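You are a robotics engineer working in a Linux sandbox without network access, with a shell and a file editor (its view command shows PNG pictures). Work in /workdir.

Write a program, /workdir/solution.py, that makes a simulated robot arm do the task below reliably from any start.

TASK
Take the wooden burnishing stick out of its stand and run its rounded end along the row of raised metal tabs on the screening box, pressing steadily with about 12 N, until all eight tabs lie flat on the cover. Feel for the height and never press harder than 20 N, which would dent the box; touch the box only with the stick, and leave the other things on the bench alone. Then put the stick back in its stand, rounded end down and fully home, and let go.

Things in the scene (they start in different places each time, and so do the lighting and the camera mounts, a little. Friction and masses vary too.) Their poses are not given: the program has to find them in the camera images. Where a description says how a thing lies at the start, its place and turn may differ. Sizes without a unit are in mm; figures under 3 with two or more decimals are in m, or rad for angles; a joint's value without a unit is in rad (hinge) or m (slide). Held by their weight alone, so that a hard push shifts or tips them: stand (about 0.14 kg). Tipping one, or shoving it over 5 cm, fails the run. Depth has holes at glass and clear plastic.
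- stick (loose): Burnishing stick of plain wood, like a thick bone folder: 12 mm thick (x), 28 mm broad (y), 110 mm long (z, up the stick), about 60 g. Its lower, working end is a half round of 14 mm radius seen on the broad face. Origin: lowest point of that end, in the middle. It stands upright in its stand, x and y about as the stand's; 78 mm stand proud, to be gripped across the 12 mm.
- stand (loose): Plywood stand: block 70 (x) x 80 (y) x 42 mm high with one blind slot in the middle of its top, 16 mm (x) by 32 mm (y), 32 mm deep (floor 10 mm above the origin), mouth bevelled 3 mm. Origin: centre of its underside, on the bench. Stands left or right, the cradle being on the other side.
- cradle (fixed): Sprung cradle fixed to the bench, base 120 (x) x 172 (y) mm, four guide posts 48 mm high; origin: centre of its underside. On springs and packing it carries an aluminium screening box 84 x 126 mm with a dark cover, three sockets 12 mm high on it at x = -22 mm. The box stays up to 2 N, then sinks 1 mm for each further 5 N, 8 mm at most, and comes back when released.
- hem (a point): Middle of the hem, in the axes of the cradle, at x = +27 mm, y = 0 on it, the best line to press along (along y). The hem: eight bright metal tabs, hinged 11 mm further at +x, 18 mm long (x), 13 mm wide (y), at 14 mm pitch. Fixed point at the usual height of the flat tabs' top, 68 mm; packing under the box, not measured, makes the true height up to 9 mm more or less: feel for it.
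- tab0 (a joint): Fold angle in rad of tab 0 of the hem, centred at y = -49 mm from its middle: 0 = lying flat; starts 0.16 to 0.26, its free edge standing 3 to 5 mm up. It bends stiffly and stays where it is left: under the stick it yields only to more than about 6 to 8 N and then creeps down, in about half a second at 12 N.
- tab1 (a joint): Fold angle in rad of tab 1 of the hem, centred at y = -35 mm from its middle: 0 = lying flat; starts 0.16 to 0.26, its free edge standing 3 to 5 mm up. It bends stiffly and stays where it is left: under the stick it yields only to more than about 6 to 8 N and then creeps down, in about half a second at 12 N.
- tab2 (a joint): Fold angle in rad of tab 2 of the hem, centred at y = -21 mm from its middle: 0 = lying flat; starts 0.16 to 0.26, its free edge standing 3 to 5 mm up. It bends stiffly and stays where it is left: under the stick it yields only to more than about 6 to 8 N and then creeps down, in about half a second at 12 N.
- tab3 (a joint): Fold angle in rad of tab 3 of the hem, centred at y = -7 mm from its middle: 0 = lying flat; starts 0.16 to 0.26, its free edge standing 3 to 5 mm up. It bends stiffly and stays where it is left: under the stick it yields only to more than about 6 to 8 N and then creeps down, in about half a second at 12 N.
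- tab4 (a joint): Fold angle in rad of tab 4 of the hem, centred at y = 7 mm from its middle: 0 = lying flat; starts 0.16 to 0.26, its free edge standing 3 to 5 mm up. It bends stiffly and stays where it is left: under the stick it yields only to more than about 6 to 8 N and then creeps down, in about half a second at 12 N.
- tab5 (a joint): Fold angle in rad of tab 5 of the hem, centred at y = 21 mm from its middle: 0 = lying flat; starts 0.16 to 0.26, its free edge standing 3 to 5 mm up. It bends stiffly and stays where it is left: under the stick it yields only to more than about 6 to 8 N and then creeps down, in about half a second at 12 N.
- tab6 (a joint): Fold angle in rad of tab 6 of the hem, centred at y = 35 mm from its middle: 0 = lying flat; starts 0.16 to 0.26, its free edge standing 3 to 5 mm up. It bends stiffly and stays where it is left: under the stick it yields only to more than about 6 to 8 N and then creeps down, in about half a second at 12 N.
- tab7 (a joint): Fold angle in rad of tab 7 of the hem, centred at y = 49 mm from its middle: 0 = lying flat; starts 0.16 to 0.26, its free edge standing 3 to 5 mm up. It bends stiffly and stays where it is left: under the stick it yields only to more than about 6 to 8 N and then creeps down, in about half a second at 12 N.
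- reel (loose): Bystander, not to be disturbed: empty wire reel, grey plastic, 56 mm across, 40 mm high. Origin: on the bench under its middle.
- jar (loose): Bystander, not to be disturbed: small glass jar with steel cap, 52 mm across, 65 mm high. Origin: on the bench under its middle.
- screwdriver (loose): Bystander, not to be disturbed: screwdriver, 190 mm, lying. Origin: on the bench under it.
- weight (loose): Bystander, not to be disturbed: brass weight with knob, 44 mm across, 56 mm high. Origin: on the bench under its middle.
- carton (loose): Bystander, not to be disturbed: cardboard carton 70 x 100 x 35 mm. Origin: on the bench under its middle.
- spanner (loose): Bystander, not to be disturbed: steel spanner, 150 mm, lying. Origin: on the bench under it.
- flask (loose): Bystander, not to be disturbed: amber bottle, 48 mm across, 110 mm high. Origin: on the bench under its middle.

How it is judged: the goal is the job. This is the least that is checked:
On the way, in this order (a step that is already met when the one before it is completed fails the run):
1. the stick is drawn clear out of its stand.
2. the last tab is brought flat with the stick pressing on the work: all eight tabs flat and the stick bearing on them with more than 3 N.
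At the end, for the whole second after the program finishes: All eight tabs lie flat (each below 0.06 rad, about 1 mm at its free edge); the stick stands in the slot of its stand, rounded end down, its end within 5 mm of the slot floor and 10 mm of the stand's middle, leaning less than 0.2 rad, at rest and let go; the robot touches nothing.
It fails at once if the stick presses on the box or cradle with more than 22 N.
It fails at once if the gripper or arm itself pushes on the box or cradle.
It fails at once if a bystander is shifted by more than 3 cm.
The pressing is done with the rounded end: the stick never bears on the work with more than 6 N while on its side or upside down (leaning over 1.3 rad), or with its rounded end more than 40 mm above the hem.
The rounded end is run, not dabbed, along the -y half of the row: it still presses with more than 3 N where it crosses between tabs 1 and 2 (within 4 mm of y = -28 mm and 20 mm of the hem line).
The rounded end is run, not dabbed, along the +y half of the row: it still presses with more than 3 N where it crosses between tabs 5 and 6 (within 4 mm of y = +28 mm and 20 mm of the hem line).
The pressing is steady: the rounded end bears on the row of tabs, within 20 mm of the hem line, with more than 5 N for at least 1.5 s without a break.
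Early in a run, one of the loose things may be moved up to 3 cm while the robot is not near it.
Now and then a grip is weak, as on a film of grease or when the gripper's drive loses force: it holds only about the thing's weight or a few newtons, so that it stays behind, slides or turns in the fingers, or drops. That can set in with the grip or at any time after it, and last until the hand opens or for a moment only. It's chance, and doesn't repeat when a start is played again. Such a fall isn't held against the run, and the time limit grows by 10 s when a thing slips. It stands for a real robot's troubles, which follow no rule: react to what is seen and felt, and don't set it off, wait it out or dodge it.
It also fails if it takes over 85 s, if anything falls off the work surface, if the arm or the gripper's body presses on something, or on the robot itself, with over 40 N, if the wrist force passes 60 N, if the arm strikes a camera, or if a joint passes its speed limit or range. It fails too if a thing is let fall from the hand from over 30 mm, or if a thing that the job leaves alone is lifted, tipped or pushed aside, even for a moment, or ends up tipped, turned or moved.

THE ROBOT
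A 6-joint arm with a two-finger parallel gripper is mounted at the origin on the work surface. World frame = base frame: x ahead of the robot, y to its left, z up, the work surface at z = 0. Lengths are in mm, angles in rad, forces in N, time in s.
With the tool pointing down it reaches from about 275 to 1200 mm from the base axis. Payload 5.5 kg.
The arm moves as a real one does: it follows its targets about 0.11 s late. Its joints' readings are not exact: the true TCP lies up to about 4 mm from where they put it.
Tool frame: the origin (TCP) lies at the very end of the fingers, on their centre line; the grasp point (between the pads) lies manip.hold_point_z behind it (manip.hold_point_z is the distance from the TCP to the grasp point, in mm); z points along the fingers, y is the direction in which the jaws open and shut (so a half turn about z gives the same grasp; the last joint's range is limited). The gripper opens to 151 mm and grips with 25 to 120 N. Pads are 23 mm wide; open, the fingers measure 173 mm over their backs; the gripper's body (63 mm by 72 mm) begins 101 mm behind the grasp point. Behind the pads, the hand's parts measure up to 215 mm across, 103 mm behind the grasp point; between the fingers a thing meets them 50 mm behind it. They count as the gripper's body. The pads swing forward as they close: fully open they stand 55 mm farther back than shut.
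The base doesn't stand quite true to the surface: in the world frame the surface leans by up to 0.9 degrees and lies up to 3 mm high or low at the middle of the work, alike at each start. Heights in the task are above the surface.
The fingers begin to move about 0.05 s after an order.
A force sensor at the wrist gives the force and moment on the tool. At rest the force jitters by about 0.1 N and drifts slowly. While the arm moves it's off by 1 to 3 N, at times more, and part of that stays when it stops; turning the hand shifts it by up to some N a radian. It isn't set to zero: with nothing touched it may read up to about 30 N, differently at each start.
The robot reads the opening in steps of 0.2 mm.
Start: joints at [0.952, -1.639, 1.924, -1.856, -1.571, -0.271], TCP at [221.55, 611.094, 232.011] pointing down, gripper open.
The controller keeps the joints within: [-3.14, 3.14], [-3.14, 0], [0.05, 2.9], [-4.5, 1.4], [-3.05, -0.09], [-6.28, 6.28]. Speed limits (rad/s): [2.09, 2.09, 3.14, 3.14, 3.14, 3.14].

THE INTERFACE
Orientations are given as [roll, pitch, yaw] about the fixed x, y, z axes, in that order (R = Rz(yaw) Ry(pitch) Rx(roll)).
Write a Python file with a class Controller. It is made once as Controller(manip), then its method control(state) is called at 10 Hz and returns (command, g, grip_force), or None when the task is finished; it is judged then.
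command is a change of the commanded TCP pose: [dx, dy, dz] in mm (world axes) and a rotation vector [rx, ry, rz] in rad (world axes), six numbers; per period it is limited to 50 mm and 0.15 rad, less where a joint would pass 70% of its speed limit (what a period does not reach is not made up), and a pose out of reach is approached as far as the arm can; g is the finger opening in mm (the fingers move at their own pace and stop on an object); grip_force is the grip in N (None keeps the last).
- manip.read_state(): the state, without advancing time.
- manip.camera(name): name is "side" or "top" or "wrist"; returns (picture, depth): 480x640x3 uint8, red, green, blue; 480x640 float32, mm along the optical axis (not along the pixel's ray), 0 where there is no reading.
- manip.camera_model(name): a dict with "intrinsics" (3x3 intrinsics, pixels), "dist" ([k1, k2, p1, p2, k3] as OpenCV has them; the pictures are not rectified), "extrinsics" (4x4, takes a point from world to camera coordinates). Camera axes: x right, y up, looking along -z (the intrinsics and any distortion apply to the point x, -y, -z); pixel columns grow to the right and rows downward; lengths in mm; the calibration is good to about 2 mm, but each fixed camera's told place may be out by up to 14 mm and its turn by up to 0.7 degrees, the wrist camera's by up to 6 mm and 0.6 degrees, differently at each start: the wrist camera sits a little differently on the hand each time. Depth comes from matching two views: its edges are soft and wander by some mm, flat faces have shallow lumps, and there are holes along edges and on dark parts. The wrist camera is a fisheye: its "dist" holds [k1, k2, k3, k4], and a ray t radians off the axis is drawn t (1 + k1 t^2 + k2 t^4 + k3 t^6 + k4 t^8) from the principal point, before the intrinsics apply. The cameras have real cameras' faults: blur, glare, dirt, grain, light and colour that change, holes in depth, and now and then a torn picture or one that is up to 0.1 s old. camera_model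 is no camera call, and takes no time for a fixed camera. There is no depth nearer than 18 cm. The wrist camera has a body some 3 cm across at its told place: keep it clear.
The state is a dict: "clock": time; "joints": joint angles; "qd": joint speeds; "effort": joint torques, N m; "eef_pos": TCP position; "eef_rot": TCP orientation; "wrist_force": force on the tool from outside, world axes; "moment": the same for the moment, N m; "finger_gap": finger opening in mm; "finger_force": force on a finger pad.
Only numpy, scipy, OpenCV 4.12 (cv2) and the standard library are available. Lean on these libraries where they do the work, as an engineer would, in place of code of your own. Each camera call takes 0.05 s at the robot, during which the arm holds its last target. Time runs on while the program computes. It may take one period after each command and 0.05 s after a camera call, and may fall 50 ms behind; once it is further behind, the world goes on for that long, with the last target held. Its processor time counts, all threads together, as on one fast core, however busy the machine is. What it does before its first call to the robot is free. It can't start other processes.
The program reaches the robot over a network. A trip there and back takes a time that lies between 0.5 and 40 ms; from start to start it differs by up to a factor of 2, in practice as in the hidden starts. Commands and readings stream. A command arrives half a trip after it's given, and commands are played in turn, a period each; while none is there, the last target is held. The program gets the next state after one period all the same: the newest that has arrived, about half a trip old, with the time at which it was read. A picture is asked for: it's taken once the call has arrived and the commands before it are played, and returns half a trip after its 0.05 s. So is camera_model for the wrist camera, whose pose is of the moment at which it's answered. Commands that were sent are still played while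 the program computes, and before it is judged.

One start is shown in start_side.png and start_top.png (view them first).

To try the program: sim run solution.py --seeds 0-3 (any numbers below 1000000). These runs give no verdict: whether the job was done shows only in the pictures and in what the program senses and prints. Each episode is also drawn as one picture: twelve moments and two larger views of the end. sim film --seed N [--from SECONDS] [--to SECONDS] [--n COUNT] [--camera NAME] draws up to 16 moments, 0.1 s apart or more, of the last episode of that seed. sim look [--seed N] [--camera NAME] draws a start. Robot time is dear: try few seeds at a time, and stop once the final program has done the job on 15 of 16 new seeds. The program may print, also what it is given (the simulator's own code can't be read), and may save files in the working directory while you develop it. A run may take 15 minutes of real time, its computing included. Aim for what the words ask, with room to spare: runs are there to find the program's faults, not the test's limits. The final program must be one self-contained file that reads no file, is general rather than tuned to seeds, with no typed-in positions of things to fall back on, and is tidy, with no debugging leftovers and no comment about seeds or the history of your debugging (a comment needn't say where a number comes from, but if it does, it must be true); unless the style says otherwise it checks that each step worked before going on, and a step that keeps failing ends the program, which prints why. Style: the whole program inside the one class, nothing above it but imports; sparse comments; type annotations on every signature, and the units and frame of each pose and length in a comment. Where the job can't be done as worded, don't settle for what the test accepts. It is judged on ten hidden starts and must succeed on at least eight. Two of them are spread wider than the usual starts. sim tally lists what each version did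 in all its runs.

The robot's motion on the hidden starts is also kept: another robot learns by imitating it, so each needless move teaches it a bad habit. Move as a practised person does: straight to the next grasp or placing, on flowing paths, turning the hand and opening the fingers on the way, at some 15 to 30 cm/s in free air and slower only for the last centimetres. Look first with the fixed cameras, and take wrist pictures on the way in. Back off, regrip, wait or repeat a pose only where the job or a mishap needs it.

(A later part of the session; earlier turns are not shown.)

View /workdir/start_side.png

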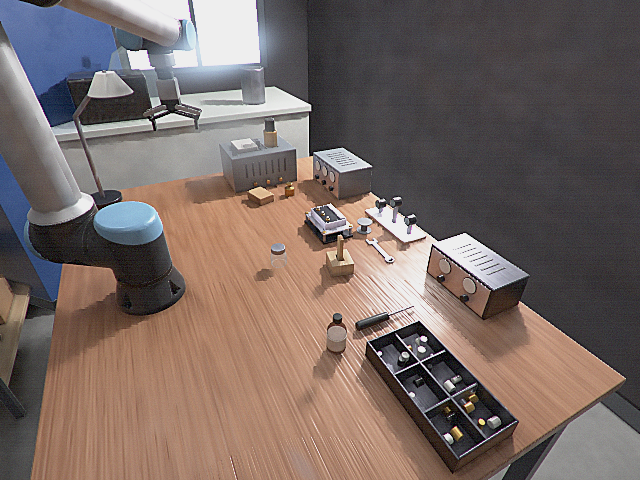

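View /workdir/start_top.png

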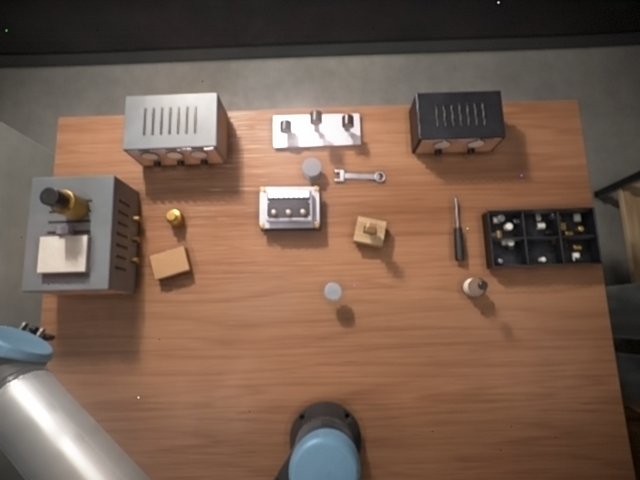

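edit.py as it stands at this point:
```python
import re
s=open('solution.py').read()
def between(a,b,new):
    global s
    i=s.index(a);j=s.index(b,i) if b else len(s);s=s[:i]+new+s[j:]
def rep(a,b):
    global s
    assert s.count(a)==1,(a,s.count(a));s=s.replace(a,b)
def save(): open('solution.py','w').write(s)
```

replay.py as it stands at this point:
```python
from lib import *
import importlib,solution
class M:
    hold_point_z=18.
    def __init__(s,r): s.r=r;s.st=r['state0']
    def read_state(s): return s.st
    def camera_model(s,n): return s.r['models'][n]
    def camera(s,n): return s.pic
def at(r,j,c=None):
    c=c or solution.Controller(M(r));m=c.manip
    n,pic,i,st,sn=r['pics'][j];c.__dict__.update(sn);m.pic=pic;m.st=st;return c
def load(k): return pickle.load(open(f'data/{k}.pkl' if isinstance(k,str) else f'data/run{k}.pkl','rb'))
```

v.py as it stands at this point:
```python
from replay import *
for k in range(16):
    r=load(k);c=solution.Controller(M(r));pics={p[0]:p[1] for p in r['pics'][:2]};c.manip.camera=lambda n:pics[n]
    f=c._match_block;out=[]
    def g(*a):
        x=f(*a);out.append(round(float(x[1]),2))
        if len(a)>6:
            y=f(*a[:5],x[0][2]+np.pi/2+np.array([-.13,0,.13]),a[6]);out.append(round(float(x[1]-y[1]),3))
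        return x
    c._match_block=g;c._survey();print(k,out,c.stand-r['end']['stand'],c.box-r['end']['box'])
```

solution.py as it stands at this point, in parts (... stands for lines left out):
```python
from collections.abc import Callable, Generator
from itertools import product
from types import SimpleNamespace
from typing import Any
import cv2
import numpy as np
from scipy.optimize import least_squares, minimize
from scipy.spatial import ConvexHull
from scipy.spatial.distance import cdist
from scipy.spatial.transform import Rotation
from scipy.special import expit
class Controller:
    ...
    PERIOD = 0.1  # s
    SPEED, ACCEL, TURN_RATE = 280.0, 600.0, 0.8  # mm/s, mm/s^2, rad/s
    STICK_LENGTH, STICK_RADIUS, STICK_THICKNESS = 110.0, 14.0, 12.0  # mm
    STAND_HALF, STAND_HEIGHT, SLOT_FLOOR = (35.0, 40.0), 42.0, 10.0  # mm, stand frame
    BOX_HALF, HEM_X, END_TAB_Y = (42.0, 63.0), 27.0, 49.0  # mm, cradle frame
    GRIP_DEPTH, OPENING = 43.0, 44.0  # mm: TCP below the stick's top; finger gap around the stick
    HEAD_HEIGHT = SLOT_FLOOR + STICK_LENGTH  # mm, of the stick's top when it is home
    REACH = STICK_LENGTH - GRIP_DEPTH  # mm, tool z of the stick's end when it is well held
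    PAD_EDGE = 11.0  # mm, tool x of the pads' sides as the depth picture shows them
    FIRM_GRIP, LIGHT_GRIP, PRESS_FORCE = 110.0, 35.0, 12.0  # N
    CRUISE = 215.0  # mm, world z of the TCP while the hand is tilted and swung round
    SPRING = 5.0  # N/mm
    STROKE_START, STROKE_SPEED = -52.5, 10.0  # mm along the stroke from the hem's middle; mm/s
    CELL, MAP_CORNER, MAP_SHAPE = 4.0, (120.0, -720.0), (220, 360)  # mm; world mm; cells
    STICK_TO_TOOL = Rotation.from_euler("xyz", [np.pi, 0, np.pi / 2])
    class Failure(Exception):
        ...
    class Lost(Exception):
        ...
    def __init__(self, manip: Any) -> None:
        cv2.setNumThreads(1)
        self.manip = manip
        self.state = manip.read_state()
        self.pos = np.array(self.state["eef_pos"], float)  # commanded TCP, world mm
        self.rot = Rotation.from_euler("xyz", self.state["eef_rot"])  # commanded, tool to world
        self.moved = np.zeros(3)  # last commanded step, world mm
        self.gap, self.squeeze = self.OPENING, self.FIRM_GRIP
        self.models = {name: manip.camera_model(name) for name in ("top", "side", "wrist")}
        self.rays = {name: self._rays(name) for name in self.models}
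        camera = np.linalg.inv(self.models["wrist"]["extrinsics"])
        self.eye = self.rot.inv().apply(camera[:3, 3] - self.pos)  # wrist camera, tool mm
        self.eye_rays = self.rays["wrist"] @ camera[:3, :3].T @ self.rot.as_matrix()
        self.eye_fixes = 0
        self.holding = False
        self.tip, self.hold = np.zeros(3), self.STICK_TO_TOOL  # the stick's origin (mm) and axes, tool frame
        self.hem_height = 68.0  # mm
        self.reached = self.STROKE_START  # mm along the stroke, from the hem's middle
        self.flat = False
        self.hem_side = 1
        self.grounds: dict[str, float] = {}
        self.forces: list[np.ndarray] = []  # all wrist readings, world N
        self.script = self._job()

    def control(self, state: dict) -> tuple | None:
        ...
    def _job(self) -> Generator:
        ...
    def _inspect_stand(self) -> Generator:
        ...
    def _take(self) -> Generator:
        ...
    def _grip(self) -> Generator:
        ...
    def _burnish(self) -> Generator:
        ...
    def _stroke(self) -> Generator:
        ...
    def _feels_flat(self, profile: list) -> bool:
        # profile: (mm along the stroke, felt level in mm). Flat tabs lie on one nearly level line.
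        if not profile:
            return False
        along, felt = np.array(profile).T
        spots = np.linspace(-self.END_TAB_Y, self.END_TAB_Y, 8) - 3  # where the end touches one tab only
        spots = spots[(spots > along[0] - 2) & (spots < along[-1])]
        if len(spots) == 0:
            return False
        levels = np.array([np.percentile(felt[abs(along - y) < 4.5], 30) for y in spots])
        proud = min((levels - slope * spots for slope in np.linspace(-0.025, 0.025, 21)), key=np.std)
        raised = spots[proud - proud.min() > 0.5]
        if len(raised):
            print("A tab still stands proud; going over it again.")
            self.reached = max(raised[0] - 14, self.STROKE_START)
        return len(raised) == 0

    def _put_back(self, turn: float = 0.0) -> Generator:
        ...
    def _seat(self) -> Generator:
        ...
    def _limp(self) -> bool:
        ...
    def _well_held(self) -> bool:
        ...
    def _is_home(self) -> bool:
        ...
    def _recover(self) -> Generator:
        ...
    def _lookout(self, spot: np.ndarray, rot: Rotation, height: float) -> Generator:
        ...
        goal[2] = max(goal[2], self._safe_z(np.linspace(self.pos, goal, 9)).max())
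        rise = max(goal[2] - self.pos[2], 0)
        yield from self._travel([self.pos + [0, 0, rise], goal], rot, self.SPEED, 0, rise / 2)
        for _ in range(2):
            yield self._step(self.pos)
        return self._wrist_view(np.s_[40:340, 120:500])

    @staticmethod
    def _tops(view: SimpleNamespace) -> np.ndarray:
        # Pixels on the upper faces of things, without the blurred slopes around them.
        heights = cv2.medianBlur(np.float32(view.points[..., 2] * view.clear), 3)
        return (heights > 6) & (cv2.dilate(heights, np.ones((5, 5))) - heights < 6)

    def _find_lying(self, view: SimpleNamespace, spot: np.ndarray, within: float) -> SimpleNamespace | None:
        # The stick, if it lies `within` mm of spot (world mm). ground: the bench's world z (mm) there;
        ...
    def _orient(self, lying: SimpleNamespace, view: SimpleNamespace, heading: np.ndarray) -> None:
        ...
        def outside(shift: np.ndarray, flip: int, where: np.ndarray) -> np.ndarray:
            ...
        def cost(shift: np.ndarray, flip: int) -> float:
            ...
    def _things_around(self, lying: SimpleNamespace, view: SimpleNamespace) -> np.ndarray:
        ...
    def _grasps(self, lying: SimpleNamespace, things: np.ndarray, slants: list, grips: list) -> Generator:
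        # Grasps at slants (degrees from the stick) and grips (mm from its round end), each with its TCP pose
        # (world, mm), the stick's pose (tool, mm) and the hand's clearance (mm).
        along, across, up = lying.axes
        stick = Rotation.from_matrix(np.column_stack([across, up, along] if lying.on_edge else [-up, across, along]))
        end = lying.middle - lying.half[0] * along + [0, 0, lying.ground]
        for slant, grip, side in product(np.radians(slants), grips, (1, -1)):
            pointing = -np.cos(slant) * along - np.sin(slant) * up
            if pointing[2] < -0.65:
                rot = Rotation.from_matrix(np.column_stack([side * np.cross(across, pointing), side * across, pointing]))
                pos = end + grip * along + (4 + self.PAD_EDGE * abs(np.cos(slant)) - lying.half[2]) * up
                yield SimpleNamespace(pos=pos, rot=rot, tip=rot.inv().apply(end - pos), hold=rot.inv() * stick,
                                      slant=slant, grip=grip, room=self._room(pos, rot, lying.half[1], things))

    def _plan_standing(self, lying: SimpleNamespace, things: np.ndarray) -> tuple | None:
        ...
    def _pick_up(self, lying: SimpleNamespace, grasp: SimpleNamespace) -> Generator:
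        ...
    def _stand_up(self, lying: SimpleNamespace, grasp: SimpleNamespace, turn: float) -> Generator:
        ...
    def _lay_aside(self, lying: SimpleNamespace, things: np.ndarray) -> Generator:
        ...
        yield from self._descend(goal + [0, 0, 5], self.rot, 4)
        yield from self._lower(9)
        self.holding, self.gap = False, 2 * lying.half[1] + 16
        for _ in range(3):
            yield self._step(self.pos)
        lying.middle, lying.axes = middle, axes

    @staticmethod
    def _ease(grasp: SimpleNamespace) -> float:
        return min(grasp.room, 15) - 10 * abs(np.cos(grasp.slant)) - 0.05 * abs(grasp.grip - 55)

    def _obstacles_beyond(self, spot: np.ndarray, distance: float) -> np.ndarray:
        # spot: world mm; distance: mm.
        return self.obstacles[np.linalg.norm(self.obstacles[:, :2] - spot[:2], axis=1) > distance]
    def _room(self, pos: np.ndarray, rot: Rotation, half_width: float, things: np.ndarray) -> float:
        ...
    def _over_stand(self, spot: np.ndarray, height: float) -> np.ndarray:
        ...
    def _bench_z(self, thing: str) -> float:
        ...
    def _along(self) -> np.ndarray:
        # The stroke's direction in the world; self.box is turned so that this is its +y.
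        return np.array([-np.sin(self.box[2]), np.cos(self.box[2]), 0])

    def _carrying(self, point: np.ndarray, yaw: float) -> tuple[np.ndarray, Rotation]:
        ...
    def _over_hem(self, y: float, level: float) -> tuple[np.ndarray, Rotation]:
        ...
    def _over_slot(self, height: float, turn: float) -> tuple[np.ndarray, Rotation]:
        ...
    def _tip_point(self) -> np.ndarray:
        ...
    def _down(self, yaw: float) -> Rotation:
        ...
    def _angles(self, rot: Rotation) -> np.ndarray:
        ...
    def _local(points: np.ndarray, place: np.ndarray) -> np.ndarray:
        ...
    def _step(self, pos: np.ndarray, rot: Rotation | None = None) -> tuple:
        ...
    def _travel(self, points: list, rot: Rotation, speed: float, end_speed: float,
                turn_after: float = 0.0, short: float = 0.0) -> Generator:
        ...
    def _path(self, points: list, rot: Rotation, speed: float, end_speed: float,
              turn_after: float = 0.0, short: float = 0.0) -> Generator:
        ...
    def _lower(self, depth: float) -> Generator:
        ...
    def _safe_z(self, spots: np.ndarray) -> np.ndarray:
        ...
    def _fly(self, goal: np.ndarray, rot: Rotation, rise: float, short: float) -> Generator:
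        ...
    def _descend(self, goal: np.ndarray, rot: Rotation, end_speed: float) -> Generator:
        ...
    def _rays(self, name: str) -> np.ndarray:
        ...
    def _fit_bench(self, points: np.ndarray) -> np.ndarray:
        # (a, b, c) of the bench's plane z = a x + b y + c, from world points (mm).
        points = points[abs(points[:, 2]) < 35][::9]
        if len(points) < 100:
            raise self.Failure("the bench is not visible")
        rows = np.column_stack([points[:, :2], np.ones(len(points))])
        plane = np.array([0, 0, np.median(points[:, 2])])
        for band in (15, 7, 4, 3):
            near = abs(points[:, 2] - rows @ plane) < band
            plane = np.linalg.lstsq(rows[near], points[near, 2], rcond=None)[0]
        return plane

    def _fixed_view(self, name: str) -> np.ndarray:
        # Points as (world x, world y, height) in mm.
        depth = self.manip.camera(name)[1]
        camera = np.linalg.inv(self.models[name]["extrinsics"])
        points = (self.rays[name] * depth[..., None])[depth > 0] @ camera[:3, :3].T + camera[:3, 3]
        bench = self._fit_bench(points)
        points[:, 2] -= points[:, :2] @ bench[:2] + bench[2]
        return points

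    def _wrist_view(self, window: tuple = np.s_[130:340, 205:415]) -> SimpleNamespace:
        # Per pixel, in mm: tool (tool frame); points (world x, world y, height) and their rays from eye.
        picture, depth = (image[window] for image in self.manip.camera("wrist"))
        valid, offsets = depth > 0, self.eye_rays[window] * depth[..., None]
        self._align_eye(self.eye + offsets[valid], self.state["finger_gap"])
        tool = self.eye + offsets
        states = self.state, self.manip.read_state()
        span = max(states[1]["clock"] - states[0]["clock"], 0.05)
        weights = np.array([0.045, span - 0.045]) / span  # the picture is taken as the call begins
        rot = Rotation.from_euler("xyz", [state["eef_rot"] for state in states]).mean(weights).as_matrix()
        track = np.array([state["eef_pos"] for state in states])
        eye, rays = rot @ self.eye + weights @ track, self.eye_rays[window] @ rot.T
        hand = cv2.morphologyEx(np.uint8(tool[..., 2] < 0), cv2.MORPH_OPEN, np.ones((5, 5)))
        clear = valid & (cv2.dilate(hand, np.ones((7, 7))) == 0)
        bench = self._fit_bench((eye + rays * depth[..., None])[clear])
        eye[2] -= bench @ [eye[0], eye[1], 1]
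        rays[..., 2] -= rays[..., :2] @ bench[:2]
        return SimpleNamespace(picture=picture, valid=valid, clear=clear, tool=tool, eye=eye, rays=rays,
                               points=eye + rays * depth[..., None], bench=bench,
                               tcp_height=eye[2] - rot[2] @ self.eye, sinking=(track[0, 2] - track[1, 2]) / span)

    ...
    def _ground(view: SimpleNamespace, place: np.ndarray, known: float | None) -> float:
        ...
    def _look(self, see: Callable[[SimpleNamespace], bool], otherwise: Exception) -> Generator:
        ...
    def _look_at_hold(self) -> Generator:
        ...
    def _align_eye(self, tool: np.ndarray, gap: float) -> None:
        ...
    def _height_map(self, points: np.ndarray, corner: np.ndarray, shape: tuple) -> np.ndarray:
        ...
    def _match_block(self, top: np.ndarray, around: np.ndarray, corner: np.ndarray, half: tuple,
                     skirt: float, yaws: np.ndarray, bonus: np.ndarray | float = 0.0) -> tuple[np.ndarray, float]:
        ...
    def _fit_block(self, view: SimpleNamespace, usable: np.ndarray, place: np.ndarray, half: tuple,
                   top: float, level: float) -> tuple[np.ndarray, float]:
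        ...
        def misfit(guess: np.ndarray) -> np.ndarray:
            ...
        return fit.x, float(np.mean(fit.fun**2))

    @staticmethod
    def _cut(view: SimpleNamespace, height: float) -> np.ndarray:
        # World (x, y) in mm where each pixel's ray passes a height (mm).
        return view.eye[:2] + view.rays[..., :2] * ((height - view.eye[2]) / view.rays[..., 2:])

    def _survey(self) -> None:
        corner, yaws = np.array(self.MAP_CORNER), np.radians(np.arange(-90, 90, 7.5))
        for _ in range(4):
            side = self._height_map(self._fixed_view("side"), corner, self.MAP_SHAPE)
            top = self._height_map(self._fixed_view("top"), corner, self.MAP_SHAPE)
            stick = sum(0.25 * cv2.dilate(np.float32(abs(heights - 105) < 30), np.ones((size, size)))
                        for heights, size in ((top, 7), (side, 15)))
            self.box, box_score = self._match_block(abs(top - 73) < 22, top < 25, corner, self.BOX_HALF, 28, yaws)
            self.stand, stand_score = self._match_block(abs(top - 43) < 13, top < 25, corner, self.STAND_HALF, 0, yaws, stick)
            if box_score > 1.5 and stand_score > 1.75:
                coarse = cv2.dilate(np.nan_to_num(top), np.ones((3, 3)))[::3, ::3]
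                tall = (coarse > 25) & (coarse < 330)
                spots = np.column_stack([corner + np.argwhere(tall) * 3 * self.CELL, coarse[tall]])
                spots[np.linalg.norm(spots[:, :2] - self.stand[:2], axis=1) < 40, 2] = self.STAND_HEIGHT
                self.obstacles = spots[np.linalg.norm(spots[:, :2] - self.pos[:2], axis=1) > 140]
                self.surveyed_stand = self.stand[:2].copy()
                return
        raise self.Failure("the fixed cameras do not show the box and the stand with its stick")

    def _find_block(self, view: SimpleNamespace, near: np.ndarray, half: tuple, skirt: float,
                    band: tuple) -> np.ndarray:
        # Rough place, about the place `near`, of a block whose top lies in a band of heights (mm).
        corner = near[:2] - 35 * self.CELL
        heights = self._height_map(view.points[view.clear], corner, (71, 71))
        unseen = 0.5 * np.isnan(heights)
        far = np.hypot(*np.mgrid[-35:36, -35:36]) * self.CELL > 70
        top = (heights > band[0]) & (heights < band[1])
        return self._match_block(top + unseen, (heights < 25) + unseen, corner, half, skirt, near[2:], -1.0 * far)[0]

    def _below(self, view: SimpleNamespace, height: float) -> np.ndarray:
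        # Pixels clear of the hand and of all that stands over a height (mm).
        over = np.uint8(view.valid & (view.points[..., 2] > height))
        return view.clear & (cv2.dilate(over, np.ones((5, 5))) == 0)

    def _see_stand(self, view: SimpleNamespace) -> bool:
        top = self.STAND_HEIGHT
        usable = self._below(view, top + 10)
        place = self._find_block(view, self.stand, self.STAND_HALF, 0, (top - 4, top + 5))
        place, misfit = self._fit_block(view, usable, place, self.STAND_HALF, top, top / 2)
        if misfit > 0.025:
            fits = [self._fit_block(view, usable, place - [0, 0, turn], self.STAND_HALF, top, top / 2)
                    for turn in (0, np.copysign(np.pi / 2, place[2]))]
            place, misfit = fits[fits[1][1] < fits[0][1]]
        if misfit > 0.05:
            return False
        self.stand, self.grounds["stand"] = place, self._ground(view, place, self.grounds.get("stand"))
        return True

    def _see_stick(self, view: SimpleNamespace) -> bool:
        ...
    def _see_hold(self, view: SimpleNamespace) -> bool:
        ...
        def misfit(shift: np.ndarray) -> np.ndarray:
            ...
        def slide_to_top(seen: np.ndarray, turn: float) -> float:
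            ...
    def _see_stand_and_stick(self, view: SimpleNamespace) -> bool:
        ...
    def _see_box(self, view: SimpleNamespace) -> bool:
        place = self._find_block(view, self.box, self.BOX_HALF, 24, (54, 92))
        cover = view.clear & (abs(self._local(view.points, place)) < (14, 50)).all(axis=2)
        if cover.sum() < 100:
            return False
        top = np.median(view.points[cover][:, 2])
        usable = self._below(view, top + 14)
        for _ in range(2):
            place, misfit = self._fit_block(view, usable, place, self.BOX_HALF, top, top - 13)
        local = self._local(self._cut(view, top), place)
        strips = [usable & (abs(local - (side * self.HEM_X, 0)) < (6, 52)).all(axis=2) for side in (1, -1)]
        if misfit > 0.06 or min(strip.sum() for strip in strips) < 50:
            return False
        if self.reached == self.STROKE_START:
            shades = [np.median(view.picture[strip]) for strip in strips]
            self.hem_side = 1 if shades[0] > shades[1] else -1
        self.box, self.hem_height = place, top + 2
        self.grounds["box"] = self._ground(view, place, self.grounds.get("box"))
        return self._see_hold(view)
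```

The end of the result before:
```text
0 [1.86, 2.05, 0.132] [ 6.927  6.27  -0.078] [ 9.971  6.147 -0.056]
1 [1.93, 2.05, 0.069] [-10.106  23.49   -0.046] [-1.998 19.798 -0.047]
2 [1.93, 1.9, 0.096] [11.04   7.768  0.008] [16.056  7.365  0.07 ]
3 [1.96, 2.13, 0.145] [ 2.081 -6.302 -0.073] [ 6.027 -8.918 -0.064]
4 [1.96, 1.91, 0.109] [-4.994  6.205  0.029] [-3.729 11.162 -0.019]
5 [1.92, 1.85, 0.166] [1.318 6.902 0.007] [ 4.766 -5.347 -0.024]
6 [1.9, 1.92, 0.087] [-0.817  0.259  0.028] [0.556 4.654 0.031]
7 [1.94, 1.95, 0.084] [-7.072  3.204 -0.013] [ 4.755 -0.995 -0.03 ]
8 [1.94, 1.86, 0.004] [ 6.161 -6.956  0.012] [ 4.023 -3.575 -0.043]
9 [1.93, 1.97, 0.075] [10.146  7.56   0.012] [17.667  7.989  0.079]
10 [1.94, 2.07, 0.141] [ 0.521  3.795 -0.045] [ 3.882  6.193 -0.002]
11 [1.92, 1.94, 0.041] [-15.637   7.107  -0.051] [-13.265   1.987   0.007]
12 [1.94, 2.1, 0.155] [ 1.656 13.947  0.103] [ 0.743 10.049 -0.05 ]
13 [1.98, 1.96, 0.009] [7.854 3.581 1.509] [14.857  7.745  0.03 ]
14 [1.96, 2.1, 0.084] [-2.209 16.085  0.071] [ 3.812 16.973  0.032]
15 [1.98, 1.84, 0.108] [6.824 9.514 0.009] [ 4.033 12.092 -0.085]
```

```bash
cd /workdir; cat > e10.py <<'E'
from edit import *
between("    def _fixed_view(","    def _wrist_view(",'''    def _view(self, picture: np.ndarray, depth: np.ndarray, clear: np.ndarray, eye: np.ndarray,
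              rays: np.ndarray) -> SimpleNamespace:
        # Takes eye and rays in world mm; gives them and each pixel's point as (world x, world y, height) in mm.
        bench = self._fit_bench((eye + rays * depth[..., None])[clear])
        eye[2] -= bench @ [eye[0], eye[1], 1]
        rays[..., 2] -= rays[..., :2] @ bench[:2]
        return SimpleNamespace(picture=picture, valid=depth > 0, clear=clear, bench=bench, eye=eye, rays=rays,
                               points=eye + rays * depth[..., None])

    def _fixed_view(self, name: str) -> SimpleNamespace:
        picture, depth = self.manip.camera(name)
        camera = np.linalg.inv(self.models[name]["extrinsics"])
        return self._view(picture, depth, depth > 0, camera[:3, 3], self.rays[name] @ camera[:3, :3].T)

''')
between("        bench = self._fit_bench((eye + rays * depth[..., None])[clear])\n        eye[2] -= bench @ [eye[0], eye[1], 1]\n        rays[..., 2] -= rays[..., :2] @ bench[:2]\n        return SimpleNamespace(picture=picture, valid=valid","    @staticmethod\n    def _ground",'''        view = self._view(picture, depth, clear, eye, rays)
        view.tool, view.tcp_height = tool, view.eye[2] - rot[2] @ self.eye
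        view.sinking = (track[0, 2] - track[1, 2]) / span
        return view

''')
rep("# Per pixel, in mm: tool (tool frame); points (world x, world y, height) and their rays from eye.","# A _view that also has its points in the tool frame (mm), the TCP's height (mm) and its sinking (mm/s).")
rep('raise self.Failure("the bench is not visible")','return np.zeros(3)')
between("    def _survey(","    def _find_block(",'''    def _survey(self) -> None:
        # Sets the places of box and stand, and obstacles as (world x, world y, height) in mm.
        corner, yaws = np.array(self.MAP_CORNER), np.radians(np.arange(-90, 90, 7.5))
        for _ in range(4):
            views = [self._fixed_view(name) for name in ("side", "top")]
            side, top = (self._height_map(view.points[view.clear], corner, self.MAP_SHAPE) for view in views)
            stick = sum(0.25 * cv2.dilate(np.float32(abs(heights - 100) < 35), np.ones((size, size)))
                        for heights, size in ((top, 9), (side, 15)))
            block = np.nan_to_num(np.clip(2 - abs(top - 45) / 7, 0, 1))
            self.box, box_score = self._match_block(abs(top - 73) < 22, top < 25, corner, self.BOX_HALF, 28, yaws)
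            stand, stand_score = self._match_block(block, top < 25, corner, self.STAND_HALF, 0, yaws, stick)
            if box_score > 1.5 and stand_score > 1.5:
                break
        else:
            raise self.Failure("the fixed cameras do not show the box and the stand with its stick")
        self.stand = self._fit_stand(views[1], stand, 0.0)[0]
        self.surveyed_stand = self.stand[:2].copy()
        coarse = cv2.dilate(np.nan_to_num(top), np.ones((3, 3)))[::3, ::3]
        tall = (coarse > 25) & (coarse < 330)  # above that is the arm
        self.obstacles = np.column_stack([corner + np.argwhere(tall) * 3 * self.CELL, coarse[tall]])
        self.obstacles[np.linalg.norm(self.obstacles[:, :2] - self.stand[:2], axis=1) < 40, 2] = self.STAND_HEIGHT
        self.obstacles = self._obstacles_beyond(self.pos, 140)

    def _fit_stand(self, view: SimpleNamespace, guess: np.ndarray, enough: float) -> tuple[np.ndarray, float]:
        # Place and misfit. Being nearly square, the stand is also tried a quarter turn on unless it fits well enough.
        top = self.STAND_HEIGHT
        usable = self._below(view, top + 10)
        place, misfit = self._fit_block(view, usable, guess, self.STAND_HALF, top, top / 2)
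        if misfit < enough:
            return place, misfit
        fits = [self._fit_block(view, usable, place - [0, 0, turn], self.STAND_HALF, top, top / 2)
                for turn in (0, np.copysign(np.pi / 2, place[2]))]
        return fits[fits[1][1] < fits[0][1]]

''')
between("        top = self.STAND_HEIGHT\n        usable = self._below(view, top + 10)\n        place = self._find_block","        if misfit > 0.05:",'''        band = self.STAND_HEIGHT - 4, self.STAND_HEIGHT + 5
        place, misfit = self._fit_stand(view, self._find_block(view, self.stand, self.STAND_HALF, 0, band), 0.025)
''')
rep('''                rot = Rotation.from_matrix(np.column_stack([side * np.cross(across, pointing), side * across, pointing]))
''','''                jaws = side * across
                rot = Rotation.from_matrix(np.column_stack([np.cross(jaws, pointing), jaws, pointing]))
''')
rep('''        self.hem_side = 1
        self.grounds: dict[str, float] = {}
''','''        self.hem_side = 1  # sign of the hem's x in the frame of self.box
        self.stand = self.box = self.surveyed_stand = self.head = self.obstacles = None  # from the cameras
        self.grounds: dict[str, float] = {}  # world z (mm) of the bench under "stand" and "box"
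''')
rep("self.OPENING, self.FIRM_GRIP\n        self.models","self.OPENING, self.FIRM_GRIP  # commanded: mm, N\n        self.models")
rep("# The stroke's direction in the world; self.box is turned so that this is its +y.","# The stroke's direction in the world: the +y of self.box, the side the wrist camera is on.")
rep("        # profile: (mm along the stroke, felt level in mm). Flat tabs lie on one nearly level line.\n","        # profile: (mm along the stroke, felt level in mm). Flat tabs lie on one nearly level line;\n        # a proud one sets `reached` back.\n")
save()
E
python3 e10.py; cat > v.py <<'E'
from replay import *
import time
for k in range(16):
    r=load(k);c=solution.Controller(M(r));pics={p[0]:p[1] for p in r['pics'][:2]};c.manip.camera=lambda n:pics[n]
    f=c._match_block;fb=c._fit_block;out=[]
    def g(*a):
        x=f(*a);out.append(round(float(x[1]),2))
        if len(a)>6:
            b=a[6].copy();i,j=((x[0][:2]-a[2])/4).astype(int);b[i-15:i+15,j-15:j+15]=-5
            out.append(round(float(f(*a[:6],b)[1]),2))
        return x
    def h(*a): x=fb(*a);out.append(round(x[1],3));return x
    c._match_block=g;c._fit_block=h;c._survey();print(k,out,c.stand-r['end']['stand'],c.box-r['end']['box'])
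E
python3 v.py
```

```text
0 [1.86, 1.98, 1.58, 0.051, 0.051, 0.185] [ 7.665  4.791 -0.026] [ 9.971  6.147 -0.056]
1 [1.93, 1.98, 1.6, 0.024, 0.025, 0.074] [-9.264 23.889  0.039] [-1.998 19.798 -0.047]
2 [1.93, 1.83, 1.6, 0.041, 0.04, 0.147] [13.28   7.887  0.037] [16.056  7.365  0.07 ]
3 [1.96, 2.04, 1.59, 0.023, 0.023, 0.125] [ 0.558 -6.86  -0.035] [ 6.027 -8.918 -0.064]
4 [1.96, 1.81, 1.59, 0.033, 0.032, 0.183] [-6.843  6.702 -0.017] [-3.729 11.162 -0.019]
5 [1.92, 1.99, 1.6, 0.025, 0.026, 0.153] [1.566 4.526 0.046] [ 4.766 -5.347 -0.024]
6 [1.9, 1.86, 1.6, 0.03, 0.029, 0.146] [ 0.765  0.34  -0.017] [0.556 4.654 0.031]
7 [1.94, 1.88, 1.58, 0.028, 0.027, 0.111] [-5.67   2.031 -0.007] [ 4.755 -0.995 -0.03 ]
8 [1.94, 1.81, 1.53, 0.064, 0.066, 0.139] [ 4.965 -5.832  0.021] [ 4.023 -3.575 -0.043]
9 [1.93, 1.89, 1.61, 0.037, 0.036, 0.131] [11.346  6.764  0.008] [17.667  7.989  0.079]
10 [1.94, 1.98, 1.53, 0.037, 0.037, 0.151] [ 1.12   3.793 -0.   ] [ 3.882  6.193 -0.002]
11 [1.92, 1.86, 1.61, 0.05, 0.049, 0.116] [-13.852   5.356  -0.06 ] [-13.265   1.987   0.007]
12 [1.94, 2.0, 1.6, 0.018, 0.019, 0.118] [ 0.938 12.469  0.035] [ 0.743 10.049 -0.05 ]
13 [1.98, 1.9, 1.58, 0.067, 0.093, 0.05] [11.442 10.644 -0.062] [14.857  7.745  0.03 ]
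14 [1.96, 2.01, 1.6, 0.036, 0.036, 0.105] [-1.284 17.647  0.021] [ 3.812 16.973  0.032]
15 [1.98, 1.79, 1.59, 0.015, 0.016, 0.157] [ 5.706 11.741  0.008] [ 4.033 12.092 -0.085]
```

```bash
cd /workdir; cp v.py sv.py; cat > v.py <<'E'
from replay import *
a=[];b=[]
for k in range(16):
    r=load(k);c=solution.Controller(M(r));pics={p[0]:p[1] for p in r['pics'][:2]};c.manip.camera=lambda n:pics[n]
    c._survey();co=np.array(c.MAP_CORNER);i,j=np.rint((c.stand[:2]-co)/4).astype(int);o=[]
    for n,l in(('top',a),('side',b)):
        v=c._fixed_view(n);H=c._height_map(v.points[v.clear],co,c.MAP_SHAPE)[i-15:i+15,j-15:j+15];o.append(np.nanmax(H[8:23,8:23]))
        x=col(np.nan_to_num(H));x[np.isnan(H)]=0;l.append(cv2.resize(x,None,fx=7,fy=7,interpolation=0))
    print(k,np.array(o))
cv2.imwrite('a.png',np.vstack([np.hstack(x) for x in(a[:8],b[:8],a[8:],b[8:])]))
E
python3 v.py
```

View /workdir/a.png

```text
0 [112.813 113.595]
1 [112.092  79.901]
2 [114.376 110.74 ]
3 [110.538  89.752]
4 [110.924 111.084]
5 [105.97   65.615]
6 [115.681 112.851]
7 [115.864 103.155]
8 [113.584 112.698]
9 [112.09  112.052]
10 [110.547 118.298]
11 [116.18  107.929]
12 [110.746 100.191]
13 [109.583  89.358]
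14 [114.056 110.499]
15 [111.389 109.413]
```

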